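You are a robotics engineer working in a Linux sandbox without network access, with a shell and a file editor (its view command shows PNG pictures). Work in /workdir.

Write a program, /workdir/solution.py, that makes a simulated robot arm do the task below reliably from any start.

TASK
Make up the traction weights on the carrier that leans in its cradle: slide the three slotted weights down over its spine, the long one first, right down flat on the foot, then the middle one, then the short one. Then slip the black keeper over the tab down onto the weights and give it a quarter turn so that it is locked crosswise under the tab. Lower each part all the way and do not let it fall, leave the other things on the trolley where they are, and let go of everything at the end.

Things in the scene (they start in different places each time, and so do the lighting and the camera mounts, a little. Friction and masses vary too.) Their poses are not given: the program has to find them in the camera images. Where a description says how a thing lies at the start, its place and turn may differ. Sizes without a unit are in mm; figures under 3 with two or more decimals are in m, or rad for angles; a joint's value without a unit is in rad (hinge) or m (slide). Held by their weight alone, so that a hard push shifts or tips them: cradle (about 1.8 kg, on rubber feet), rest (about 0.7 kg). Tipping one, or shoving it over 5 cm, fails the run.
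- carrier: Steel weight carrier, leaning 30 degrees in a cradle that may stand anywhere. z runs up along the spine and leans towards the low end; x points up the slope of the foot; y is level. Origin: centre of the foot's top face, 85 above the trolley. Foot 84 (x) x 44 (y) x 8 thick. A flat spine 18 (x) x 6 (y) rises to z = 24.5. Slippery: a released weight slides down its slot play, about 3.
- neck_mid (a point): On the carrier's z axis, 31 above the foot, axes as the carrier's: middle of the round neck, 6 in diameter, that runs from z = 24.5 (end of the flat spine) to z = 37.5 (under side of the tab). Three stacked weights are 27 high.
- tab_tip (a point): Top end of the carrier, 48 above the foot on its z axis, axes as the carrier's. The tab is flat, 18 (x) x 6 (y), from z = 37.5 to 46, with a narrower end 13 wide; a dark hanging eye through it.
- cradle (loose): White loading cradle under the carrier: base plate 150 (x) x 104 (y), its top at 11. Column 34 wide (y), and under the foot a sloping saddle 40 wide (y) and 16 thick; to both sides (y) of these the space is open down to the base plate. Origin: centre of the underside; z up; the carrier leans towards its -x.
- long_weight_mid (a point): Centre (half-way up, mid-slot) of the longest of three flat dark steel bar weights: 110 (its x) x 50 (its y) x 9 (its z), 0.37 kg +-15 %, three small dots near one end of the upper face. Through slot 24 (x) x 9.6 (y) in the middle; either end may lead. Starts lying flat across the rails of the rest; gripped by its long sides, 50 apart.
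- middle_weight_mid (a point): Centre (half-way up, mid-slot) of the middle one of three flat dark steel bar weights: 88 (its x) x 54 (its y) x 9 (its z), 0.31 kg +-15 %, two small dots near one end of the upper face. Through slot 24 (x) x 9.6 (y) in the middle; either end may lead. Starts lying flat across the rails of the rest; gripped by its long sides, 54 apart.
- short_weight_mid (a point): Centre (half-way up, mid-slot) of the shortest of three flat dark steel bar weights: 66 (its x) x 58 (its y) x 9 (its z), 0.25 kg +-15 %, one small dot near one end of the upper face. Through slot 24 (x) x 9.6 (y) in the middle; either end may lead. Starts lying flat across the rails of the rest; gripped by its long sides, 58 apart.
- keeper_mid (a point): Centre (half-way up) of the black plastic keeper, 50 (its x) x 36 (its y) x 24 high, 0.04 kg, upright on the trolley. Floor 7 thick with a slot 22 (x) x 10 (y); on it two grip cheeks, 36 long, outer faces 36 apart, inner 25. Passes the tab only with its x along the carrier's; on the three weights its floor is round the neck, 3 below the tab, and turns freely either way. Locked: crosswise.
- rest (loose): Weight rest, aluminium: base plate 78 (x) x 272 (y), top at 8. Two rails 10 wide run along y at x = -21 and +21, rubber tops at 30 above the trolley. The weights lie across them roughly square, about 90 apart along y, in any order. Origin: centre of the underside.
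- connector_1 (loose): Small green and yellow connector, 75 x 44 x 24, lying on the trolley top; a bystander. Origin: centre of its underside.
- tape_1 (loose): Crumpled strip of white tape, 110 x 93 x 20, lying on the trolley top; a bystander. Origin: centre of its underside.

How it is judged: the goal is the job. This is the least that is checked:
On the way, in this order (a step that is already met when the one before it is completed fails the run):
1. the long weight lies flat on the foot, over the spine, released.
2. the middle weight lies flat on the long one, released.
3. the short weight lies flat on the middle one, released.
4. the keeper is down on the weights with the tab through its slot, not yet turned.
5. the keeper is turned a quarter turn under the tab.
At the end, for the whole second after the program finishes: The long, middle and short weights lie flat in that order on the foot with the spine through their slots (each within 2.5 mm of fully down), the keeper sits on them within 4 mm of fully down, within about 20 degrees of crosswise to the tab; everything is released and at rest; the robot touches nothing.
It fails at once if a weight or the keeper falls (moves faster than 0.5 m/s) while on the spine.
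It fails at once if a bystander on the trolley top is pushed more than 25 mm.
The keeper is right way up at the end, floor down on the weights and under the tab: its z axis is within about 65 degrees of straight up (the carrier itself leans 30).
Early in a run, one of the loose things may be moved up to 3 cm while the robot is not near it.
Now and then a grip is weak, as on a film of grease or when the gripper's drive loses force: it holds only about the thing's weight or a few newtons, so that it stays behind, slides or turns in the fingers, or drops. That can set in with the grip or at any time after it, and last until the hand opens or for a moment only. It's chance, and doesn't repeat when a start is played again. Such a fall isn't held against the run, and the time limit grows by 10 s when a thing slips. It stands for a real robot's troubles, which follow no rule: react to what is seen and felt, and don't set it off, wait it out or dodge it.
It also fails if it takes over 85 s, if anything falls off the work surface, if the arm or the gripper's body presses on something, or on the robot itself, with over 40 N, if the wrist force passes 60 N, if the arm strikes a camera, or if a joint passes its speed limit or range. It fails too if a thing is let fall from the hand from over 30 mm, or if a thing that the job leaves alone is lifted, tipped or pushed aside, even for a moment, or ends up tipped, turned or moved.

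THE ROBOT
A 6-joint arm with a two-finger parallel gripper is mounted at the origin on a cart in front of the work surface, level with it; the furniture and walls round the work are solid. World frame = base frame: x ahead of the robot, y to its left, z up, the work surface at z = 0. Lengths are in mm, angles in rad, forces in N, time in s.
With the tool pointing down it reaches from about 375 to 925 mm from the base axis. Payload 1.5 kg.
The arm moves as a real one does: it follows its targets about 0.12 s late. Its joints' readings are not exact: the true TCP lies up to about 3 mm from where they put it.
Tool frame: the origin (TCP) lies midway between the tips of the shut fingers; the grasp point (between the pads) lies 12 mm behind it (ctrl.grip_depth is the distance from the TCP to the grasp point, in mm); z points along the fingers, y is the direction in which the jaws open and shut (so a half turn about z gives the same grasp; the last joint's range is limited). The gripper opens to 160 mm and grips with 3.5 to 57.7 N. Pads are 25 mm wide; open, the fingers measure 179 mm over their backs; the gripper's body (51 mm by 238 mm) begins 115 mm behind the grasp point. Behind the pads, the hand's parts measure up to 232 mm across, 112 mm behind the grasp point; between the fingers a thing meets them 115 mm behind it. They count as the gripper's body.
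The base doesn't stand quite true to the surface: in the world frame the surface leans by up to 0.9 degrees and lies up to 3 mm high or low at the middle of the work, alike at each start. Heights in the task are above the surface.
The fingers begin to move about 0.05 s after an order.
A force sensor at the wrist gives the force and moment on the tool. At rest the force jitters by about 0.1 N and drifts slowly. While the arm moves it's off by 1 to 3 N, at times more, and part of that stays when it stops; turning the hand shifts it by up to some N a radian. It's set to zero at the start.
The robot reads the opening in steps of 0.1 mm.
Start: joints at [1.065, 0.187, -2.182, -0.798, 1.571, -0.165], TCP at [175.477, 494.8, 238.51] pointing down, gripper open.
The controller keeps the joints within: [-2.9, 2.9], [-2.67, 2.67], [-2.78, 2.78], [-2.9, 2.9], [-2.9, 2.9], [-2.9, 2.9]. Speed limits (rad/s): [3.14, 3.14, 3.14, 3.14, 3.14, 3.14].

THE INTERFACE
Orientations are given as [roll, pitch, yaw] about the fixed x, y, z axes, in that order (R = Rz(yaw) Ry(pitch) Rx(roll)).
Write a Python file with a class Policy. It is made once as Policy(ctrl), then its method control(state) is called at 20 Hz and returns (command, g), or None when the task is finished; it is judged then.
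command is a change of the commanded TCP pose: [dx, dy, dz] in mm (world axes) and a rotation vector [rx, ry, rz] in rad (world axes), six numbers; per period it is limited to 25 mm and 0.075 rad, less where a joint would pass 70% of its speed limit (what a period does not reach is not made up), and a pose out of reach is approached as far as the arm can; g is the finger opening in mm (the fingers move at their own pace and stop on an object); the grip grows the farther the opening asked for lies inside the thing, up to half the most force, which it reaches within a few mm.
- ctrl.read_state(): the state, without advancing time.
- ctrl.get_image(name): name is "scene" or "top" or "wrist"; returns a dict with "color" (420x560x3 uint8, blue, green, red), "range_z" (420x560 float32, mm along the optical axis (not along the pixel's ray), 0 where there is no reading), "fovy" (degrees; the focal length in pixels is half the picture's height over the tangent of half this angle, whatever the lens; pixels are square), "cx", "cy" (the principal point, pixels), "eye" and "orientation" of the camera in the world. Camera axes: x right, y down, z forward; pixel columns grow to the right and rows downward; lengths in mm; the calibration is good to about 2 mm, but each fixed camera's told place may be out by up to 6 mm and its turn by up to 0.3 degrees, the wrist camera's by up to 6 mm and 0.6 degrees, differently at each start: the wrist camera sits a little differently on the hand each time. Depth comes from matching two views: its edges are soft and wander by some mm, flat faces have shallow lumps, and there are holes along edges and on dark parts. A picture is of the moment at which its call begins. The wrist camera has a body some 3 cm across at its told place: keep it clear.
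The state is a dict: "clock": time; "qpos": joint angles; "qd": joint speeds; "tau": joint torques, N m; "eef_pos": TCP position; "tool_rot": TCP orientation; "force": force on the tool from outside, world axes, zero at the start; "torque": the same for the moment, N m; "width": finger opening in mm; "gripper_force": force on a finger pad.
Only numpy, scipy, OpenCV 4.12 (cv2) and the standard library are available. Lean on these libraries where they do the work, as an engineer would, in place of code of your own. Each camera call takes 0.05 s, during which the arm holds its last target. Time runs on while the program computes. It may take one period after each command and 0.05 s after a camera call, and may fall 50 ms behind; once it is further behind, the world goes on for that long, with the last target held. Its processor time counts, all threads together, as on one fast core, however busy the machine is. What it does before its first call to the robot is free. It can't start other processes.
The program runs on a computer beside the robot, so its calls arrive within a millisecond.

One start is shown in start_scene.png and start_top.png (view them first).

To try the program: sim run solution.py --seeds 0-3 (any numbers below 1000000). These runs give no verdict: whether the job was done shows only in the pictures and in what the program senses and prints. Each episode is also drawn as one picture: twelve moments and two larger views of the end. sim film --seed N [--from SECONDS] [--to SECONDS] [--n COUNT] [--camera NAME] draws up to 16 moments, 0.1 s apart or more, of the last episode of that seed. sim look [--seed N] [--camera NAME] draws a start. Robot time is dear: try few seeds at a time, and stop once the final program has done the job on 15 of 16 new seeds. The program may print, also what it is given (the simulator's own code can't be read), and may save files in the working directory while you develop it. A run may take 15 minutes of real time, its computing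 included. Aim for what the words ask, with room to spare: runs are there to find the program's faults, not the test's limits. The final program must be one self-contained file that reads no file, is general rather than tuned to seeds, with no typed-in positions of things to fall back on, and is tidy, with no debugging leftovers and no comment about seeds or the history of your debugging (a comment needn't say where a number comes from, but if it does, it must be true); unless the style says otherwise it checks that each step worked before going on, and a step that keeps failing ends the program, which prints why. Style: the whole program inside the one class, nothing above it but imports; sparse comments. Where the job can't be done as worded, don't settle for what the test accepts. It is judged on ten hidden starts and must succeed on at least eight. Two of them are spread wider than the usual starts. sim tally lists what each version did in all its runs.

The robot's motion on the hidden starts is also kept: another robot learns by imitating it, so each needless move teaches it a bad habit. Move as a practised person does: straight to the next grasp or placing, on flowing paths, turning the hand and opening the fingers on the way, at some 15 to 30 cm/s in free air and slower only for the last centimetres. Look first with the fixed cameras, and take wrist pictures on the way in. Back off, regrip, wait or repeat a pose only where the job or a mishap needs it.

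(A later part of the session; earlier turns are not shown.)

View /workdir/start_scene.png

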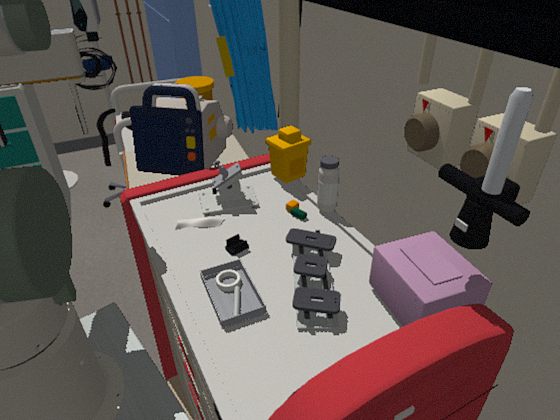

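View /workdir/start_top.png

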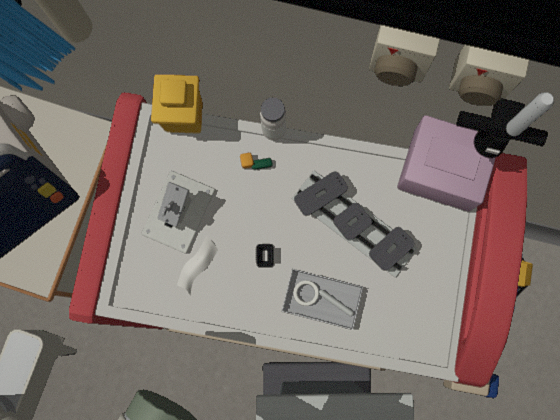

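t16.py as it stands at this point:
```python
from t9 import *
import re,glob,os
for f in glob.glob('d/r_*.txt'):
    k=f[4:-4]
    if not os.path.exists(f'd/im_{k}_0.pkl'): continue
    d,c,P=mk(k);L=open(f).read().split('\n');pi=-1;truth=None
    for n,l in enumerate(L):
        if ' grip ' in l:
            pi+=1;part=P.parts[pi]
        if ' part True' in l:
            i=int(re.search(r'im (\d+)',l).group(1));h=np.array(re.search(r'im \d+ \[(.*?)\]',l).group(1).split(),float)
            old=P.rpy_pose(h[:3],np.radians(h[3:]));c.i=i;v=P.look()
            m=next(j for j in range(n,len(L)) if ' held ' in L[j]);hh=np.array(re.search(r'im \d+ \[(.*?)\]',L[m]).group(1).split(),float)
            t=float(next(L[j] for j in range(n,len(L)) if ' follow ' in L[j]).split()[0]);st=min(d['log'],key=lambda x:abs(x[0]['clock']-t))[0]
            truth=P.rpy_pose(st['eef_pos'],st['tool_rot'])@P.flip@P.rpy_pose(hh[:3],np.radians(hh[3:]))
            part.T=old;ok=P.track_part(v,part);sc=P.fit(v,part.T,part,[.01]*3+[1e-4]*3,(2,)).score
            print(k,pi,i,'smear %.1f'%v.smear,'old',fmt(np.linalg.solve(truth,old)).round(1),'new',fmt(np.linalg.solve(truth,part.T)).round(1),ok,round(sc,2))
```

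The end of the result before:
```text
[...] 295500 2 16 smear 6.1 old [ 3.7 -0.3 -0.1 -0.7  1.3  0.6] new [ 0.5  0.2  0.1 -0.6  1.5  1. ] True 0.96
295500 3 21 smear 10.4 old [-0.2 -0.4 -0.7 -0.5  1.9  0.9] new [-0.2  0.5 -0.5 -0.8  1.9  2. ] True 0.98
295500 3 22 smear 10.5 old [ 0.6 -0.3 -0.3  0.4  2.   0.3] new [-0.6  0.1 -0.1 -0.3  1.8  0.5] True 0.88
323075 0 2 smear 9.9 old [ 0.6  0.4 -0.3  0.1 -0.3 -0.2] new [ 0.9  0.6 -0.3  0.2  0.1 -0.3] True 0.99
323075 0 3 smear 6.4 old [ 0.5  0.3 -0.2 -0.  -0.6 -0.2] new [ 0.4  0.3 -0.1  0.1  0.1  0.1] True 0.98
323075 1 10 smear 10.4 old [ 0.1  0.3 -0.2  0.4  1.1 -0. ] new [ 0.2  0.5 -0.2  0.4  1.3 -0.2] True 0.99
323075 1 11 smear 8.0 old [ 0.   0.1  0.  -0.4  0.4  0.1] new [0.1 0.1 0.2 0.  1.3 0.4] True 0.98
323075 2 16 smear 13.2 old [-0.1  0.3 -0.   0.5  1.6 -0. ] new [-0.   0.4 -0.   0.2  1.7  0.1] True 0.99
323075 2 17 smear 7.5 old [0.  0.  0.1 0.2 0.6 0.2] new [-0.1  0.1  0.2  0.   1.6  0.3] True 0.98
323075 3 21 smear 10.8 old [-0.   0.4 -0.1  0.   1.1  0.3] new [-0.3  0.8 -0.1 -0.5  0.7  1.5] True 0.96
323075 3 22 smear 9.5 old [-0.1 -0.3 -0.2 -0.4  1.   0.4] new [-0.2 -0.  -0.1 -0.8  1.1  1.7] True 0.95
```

```bash
cd /workdir && for f in 2 4 7; do sed -i "s/smear=[0-9]* \*/smear=$f */" solution.py; python3 t16.py | python3 -c "
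import sys,re,numpy as np
np.set_printoptions(precision=2,suppress=True)
L=sys.stdin.readlines();A=np.array([re.search(r'new \[(.*?)\]',l).group(1).split() for l in L],float);O=np.array([re.search(r'old \[(.*?)\]',l).group(1).split() for l in L],float)
print($f,'rms',np.sqrt((A**2).mean(0)),'max',abs(A).max(0),'minscore',min(float(l.split()[-1]) for l in L),'| old rms',np.sqrt((O**2).mean(0)))"; done
```

```text
2 rms [0.38 0.41 0.27 0.65 1.03 0.5 ] max [0.8 1.  1.  2.5 2.4 1.9] minscore 0.95 | old rms [0.62 0.31 0.3  0.51 0.96 0.36]
4 rms [0.38 0.47 0.27 0.66 1.04 0.57] max [0.8 1.2 1.  2.6 2.5 1.9] minscore 0.9 | old rms [0.62 0.31 0.3  0.51 0.96 0.36]
7 rms [0.4  0.49 0.28 0.68 1.05 0.6 ] max [0.9 1.3 1.  2.7 2.5 2. ] minscore 0.88 | old rms [0.62 0.31 0.3  0.51 0.96 0.36]
```

```bash
cd /workdir && sed -i "s/smear=[0-9]* \*/smear=3 */" solution.py && grep -n "smear" solution.py && md5sum solution.py && sim run solution.py --seeds 100-103
```

```text
158:                   smear=3 * np.linalg.norm(state["qd"]))
420:        # A moving camera smears the colour picture but not the depth.
421:        model = Record(**{**vars(part), "noise": np.add(part.noise, (v.smear, 0))})
39f857c3601c3cc863a69fa01e9f4bfe  solution.py
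seed 100: ran (33.77 s, 0.17 s of it while the program computed)
  peaks (forces smoothed over 0.04 s; joint_speed as a share of its limit): {'wrist_N': 10.16, 'joint_speed': 0.43}
seed 101: ran (31.36 s, 0.16 s of it while the program computed)
  peaks (forces smoothed over 0.04 s; joint_speed as a share of its limit): {'wrist_N': 8.94, 'joint_speed': 0.49}
seed 102: ran (31.11 s, 0.16 s of it while the program computed)
  peaks (forces smoothed over 0.04 s; joint_speed as a share of its limit): {'wrist_N': 9.49, 'joint_speed': 0.42}
seed 103: ran (31.12 s, 0.17 s of it while the program computed)
  peaks (forces smoothed over 0.04 s; joint_speed as a share of its limit): {'wrist_N': 10.86, 'joint_speed': 0.42}
seed 100 drawn, picture: /workdir/pics/film_72_100.png
seed 101 drawn, picture: /workdir/pics/film_72_101.png
seed 102 drawn, picture: /workdir/pics/film_72_102.png
seed 103 drawn, picture: /workdir/pics/film_72_103.png
4 run
```

```bash
cd /workdir && cat > ends.py <<'E'
import sys,cv2,numpy as np,glob,os
o=[]
for s in sys.argv[1:]:
    f=max(glob.glob(f'pics/film_*_{s}.png'),key=os.path.getmtime);im=cv2.imread(f)[675:]
    w=cv2.resize(im[110:340,150:400],None,fx=1.8,fy=1.8,interpolation=cv2.INTER_CUBIC);w=cv2.convertScaleAbs(w,alpha=1.4)
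    t=cv2.resize(im[:,600:],(450,338));a=np.vstack([w,t]);cv2.putText(a,s,(5,25),0,.9,(0,0,255),2);o.append(a)
cv2.imwrite('d/a.png',np.vstack([np.hstack(o[i:i+4]) for i in range(0,len(o),4)]))
E
python3 ends.py 100 101 102 103
```

View /workdir/d/a.png

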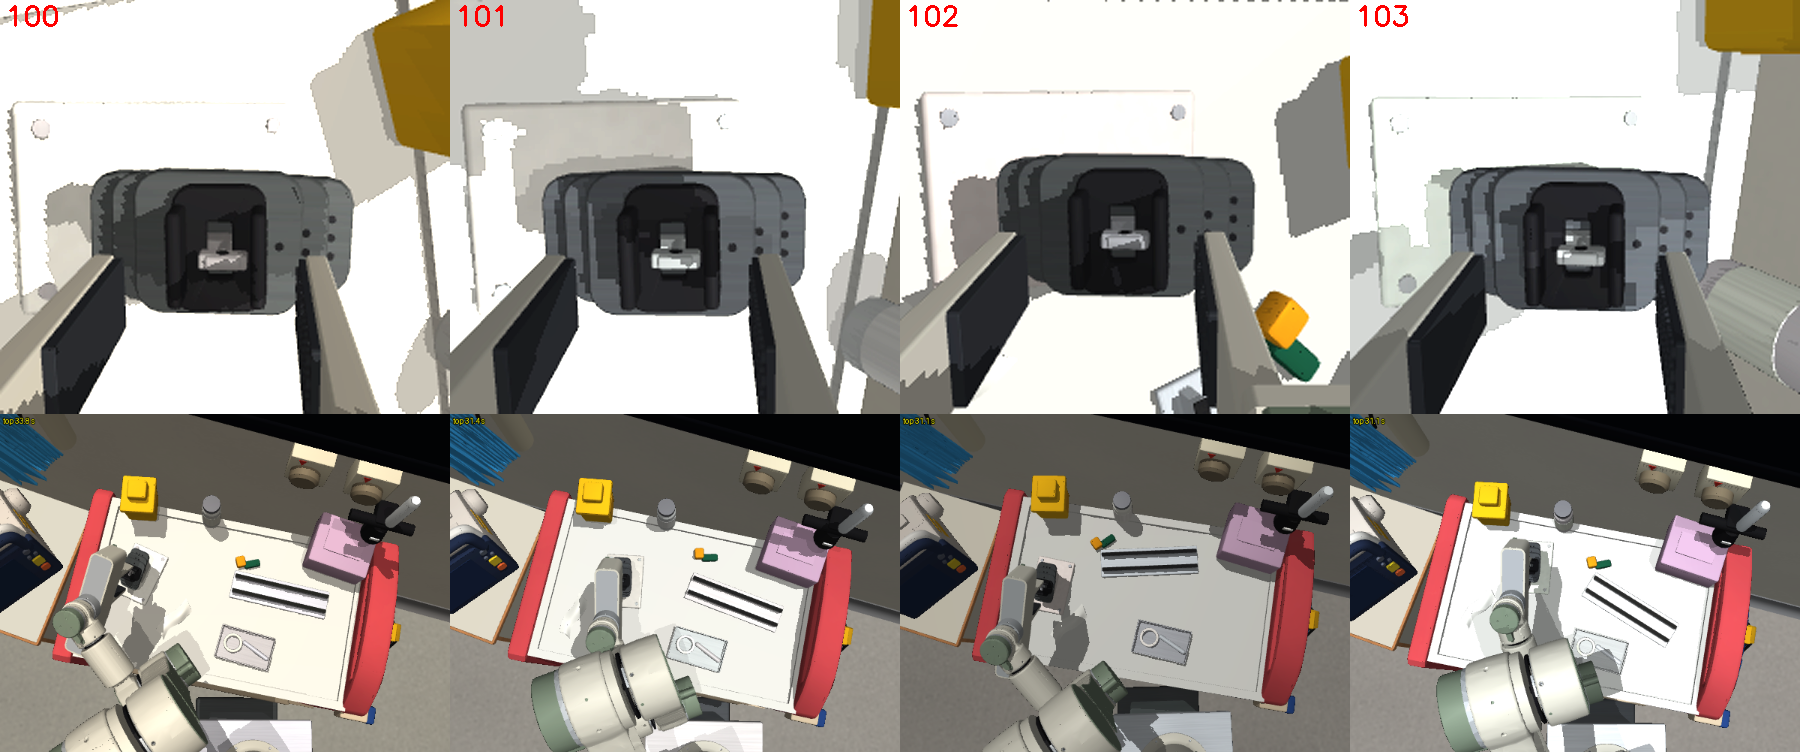

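```bash
cd /workdir && sim run solution.py --seeds 104-107 && python3 ends.py 104 105 106 107
```

View /workdir/d/a.png

```text
seed 104: ran (31.89 s, 0.19 s of it while the program computed)
  peaks (forces smoothed over 0.04 s; joint_speed as a share of its limit): {'wrist_N': 10.37, 'joint_speed': 0.5}
seed 105: ran (33.75 s, 0.15 s of it while the program computed)
  peaks (forces smoothed over 0.04 s; joint_speed as a share of its limit): {'wrist_N': 9.12, 'joint_speed': 0.44}
seed 106: ran (31.05 s, 0.2 s of it while the program computed)
  peaks (forces smoothed over 0.04 s; joint_speed as a share of its limit): {'wrist_N': 9.91, 'joint_speed': 0.43}
seed 107: ran (34.86 s, 0.16 s of it while the program computed)
  peaks (forces smoothed over 0.04 s; joint_speed as a share of its limit): {'wrist_N': 7.76, 'joint_speed': 0.51}
  printed:
    The short weight slipped out of the fingers.
seed 104 drawn, picture: /workdir/pics/film_76_104.png
seed 105 drawn, picture: /workdir/pics/film_76_105.png
seed 106 drawn, picture: /workdir/pics/film_76_106.png
seed 107 drawn, picture: /workdir/pics/film_76_107.png
4 run
```

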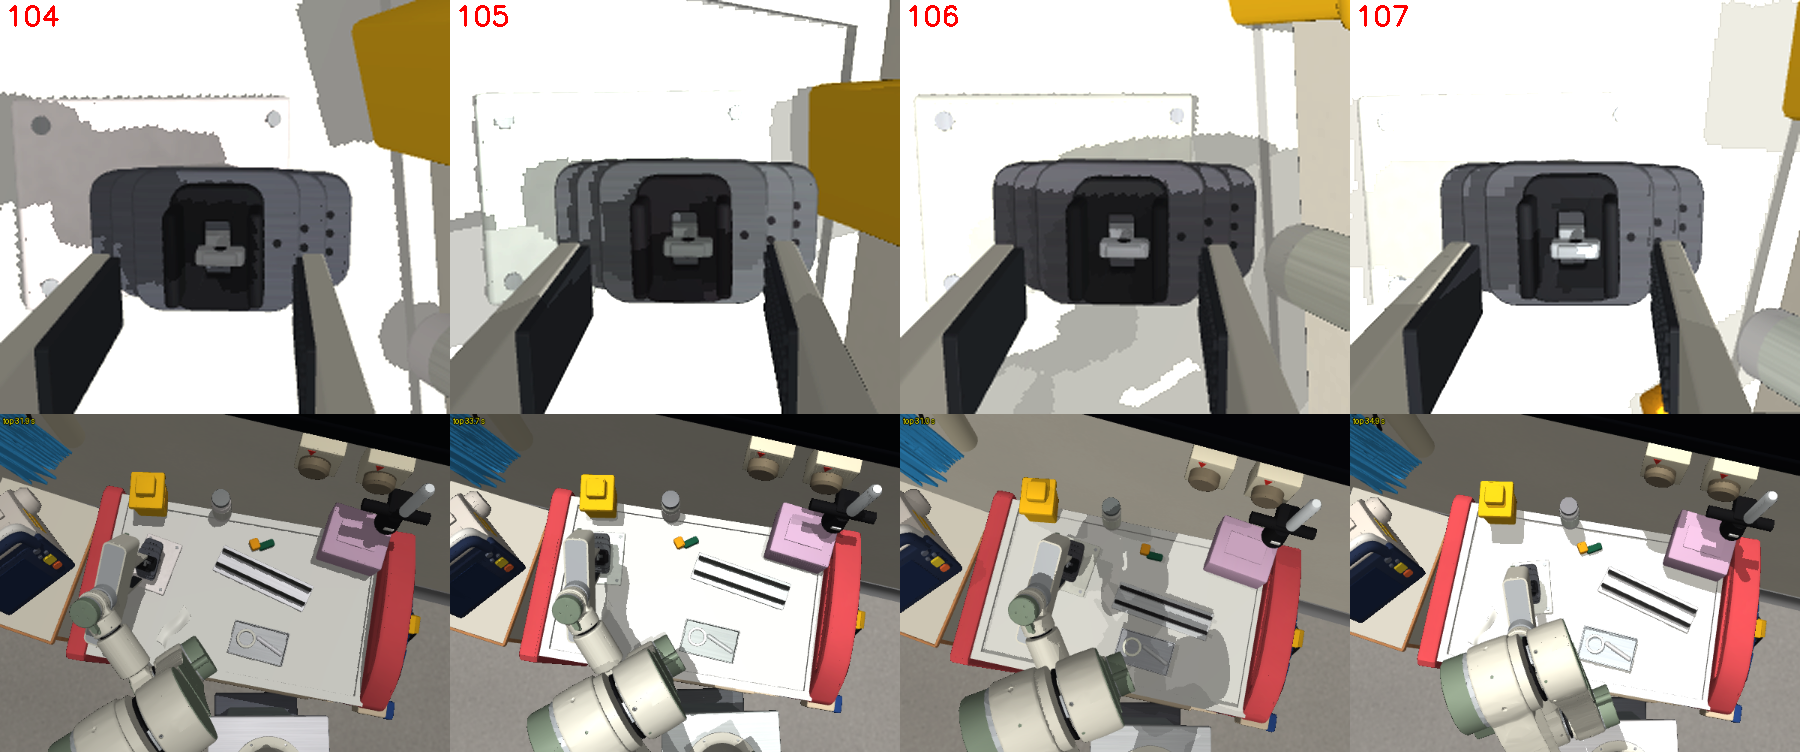

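```bash
cd /workdir && sim film --seed 107 --from 17 --to 24.5 --n 16; sim run solution.py --seeds 108-111 && python3 ends.py 108 109 110 111
```

View /workdir/d/a.png

```text
picture: /workdir/pics/part_2_107.png
seed 108: ran (34.2 s, 0.3 s of it while the program computed)
  peaks (forces smoothed over 0.04 s; joint_speed as a share of its limit): {'wrist_N': 10.96, 'joint_speed': 0.48}
seed 109: ran (33.55 s, 0.2 s of it while the program computed)
  peaks (forces smoothed over 0.04 s; joint_speed as a share of its limit): {'wrist_N': 9.5, 'joint_speed': 0.42}
seed 110: ran (30.82 s, 0.17 s of it while the program computed)
  peaks (forces smoothed over 0.04 s; joint_speed as a share of its limit): {'wrist_N': 9.17, 'joint_speed': 0.42}
seed 111: ran (32.89 s, 0.19 s of it while the program computed)
  peaks (forces smoothed over 0.04 s; joint_speed as a share of its limit): {'wrist_N': 8.56, 'joint_speed': 0.43}
seed 108 drawn, picture: /workdir/pics/film_80_108.png
seed 109 drawn, picture: /workdir/pics/film_80_109.png
seed 110 drawn, picture: /workdir/pics/film_80_110.png
seed 111 drawn, picture: /workdir/pics/film_80_111.png
4 run
```

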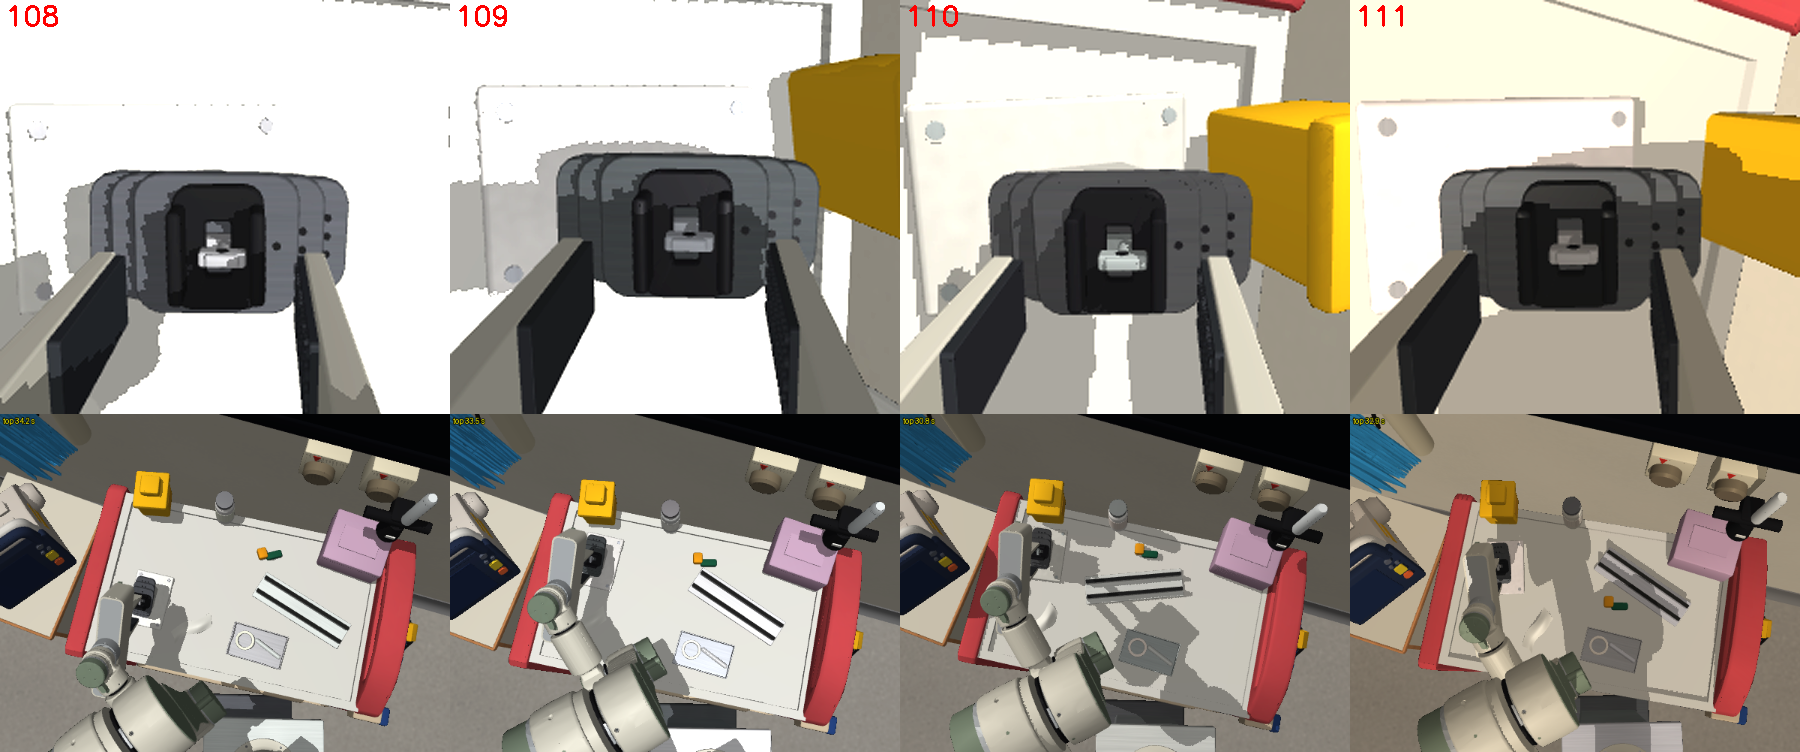

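View /workdir/pics/part_2_107.png

```bash
cd /workdir && sim run solution.py --seeds 112-115 && python3 ends.py 112 113 114 115; sim tally | tail -4; md5sum solution.py
```

View /workdir/d/a.png

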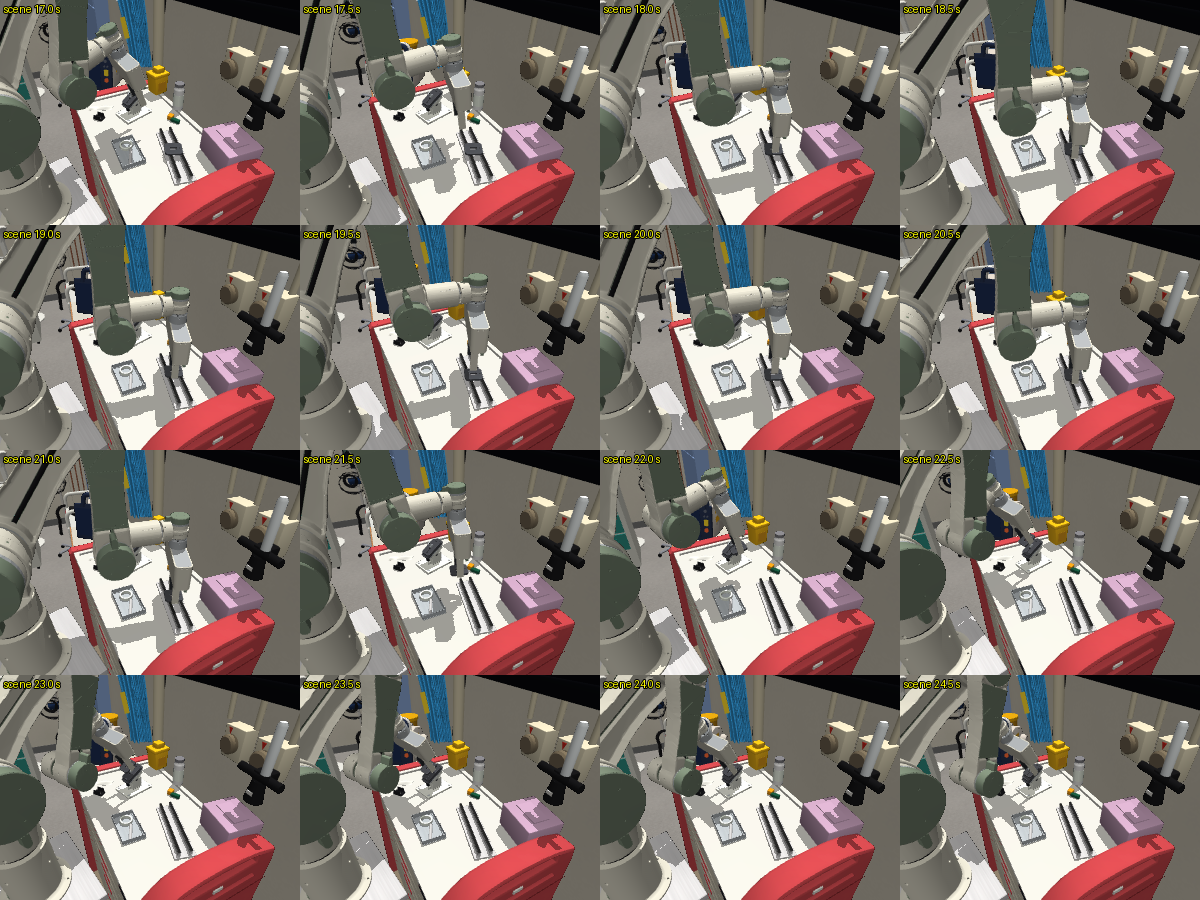

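```text
seed 112: ran (32.46 s, 0.16 s of it while the program computed)
  peaks (forces smoothed over 0.04 s; joint_speed as a share of its limit): {'wrist_N': 10.09, 'joint_speed': 0.45}
seed 113: ran (33.55 s, 0.15 s of it while the program computed)
  peaks (forces smoothed over 0.04 s; joint_speed as a share of its limit): {'wrist_N': 9.97, 'joint_speed': 0.49}
seed 114: ran (35.84 s, 0.14 s of it while the program computed)
  peaks (forces smoothed over 0.04 s; joint_speed as a share of its limit): {'wrist_N': 10.64, 'joint_speed': 0.43}
  printed:
    The middle weight slipped out of the fingers.
seed 115: ran (31.21 s, 0.16 s of it while the program computed)
  peaks (forces smoothed over 0.04 s; joint_speed as a share of its limit): {'wrist_N': 8.87, 'joint_speed': 0.48}
seed 112 drawn, picture: /workdir/pics/film_84_112.png
seed 113 drawn, picture: /workdir/pics/film_84_113.png
seed 114 drawn, picture: /workdir/pics/film_84_114.png
seed 115 drawn, picture: /workdir/pics/film_84_115.png
4 run
version 16, dev.py: 4 runs, on seeds 3,24-26; peak wrist force 12 N, highest fall 0 mm, largest shift of a thing to be left alone 0 mm
version 17, dev.py: 1 runs, on seeds 26; peak wrist force 12 N, highest fall 0 mm, largest shift of a thing to be left alone 0 mm
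version 18, dev.py: 2 runs, on seeds 5,26; peak wrist force 14 N, highest fall 0 mm, largest shift of a thing to be left alone 0 mm
version 19, solution.py as it stands: 16 runs, on seeds 100-115; peak wrist force 11 N, highest fall 4 mm, largest shift of a thing to be left alone 0 mm
39f857c3601c3cc863a69fa01e9f4bfe  solution.py
```

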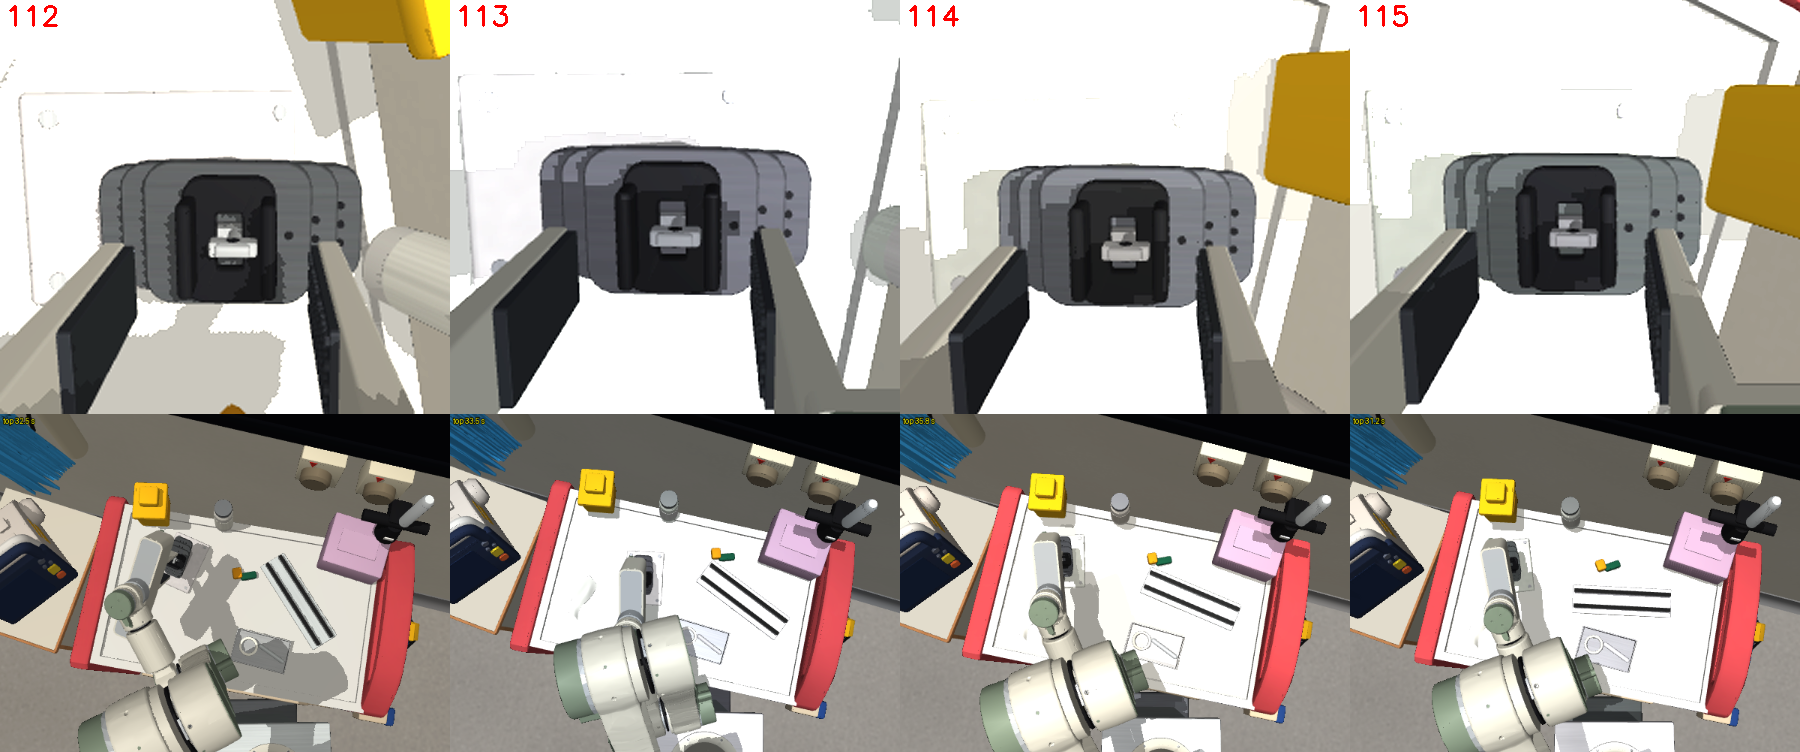

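```bash
cd /workdir && grep -nE "^\S" solution.py; grep -nE "#|print\(" solution.py; grep -nE "open\(|pickle|seed|debug" solution.py; awk 'length>120' solution.py | wc -l; wc -l solution.py
```

```text
1:from itertools import product
2:from types import SimpleNamespace as Record
4:import cv2
5:import numpy as np
6:from scipy.optimize import least_squares
7:from scipy.spatial.transform import Rotation
10:class Policy:
20:    # Shapes of a transfer, plainest first: height of the arch, outward bow in mm, lateness of the hand's turn.
39:        # Commands are increments on the robot's home pose.
46:        self.doubt = 100.0  # variance of the tab's place, mm^2
57:            print("Stopped:", why)
65:    # ---- geometry ----
145:    # ---- vision ----
356:        # The calibrated wrist camera knows the trolley's height better than the one overhead.
390:            # The weights lie roughly parallel, which tells the nearly square one's length from its width.
420:        # A moving camera smears the colour picture but not the depth.
509:    # ---- motion ----
693:    # ---- the job ----
710:            # The cradle has not been seen from close by yet and may have been nudged towards the robot.
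762:                # A step the controller cut short is never made up, so the tally of steps may be off.
768:            # While the fingers close, see whether the cradle has been moved.
774:            print(f"The grip on the {part.name} is weak; gripping again.")
839:            # Slow where the slot meets the tab and the shoulder of the spine, and at the seat.
887:            print(f"The {part.name} stopped {height - part.seat:.0f} mm above its seat; trying again.")
1008:                print(f"The {part.name} {trouble}.")
0
1013 solution.py
```

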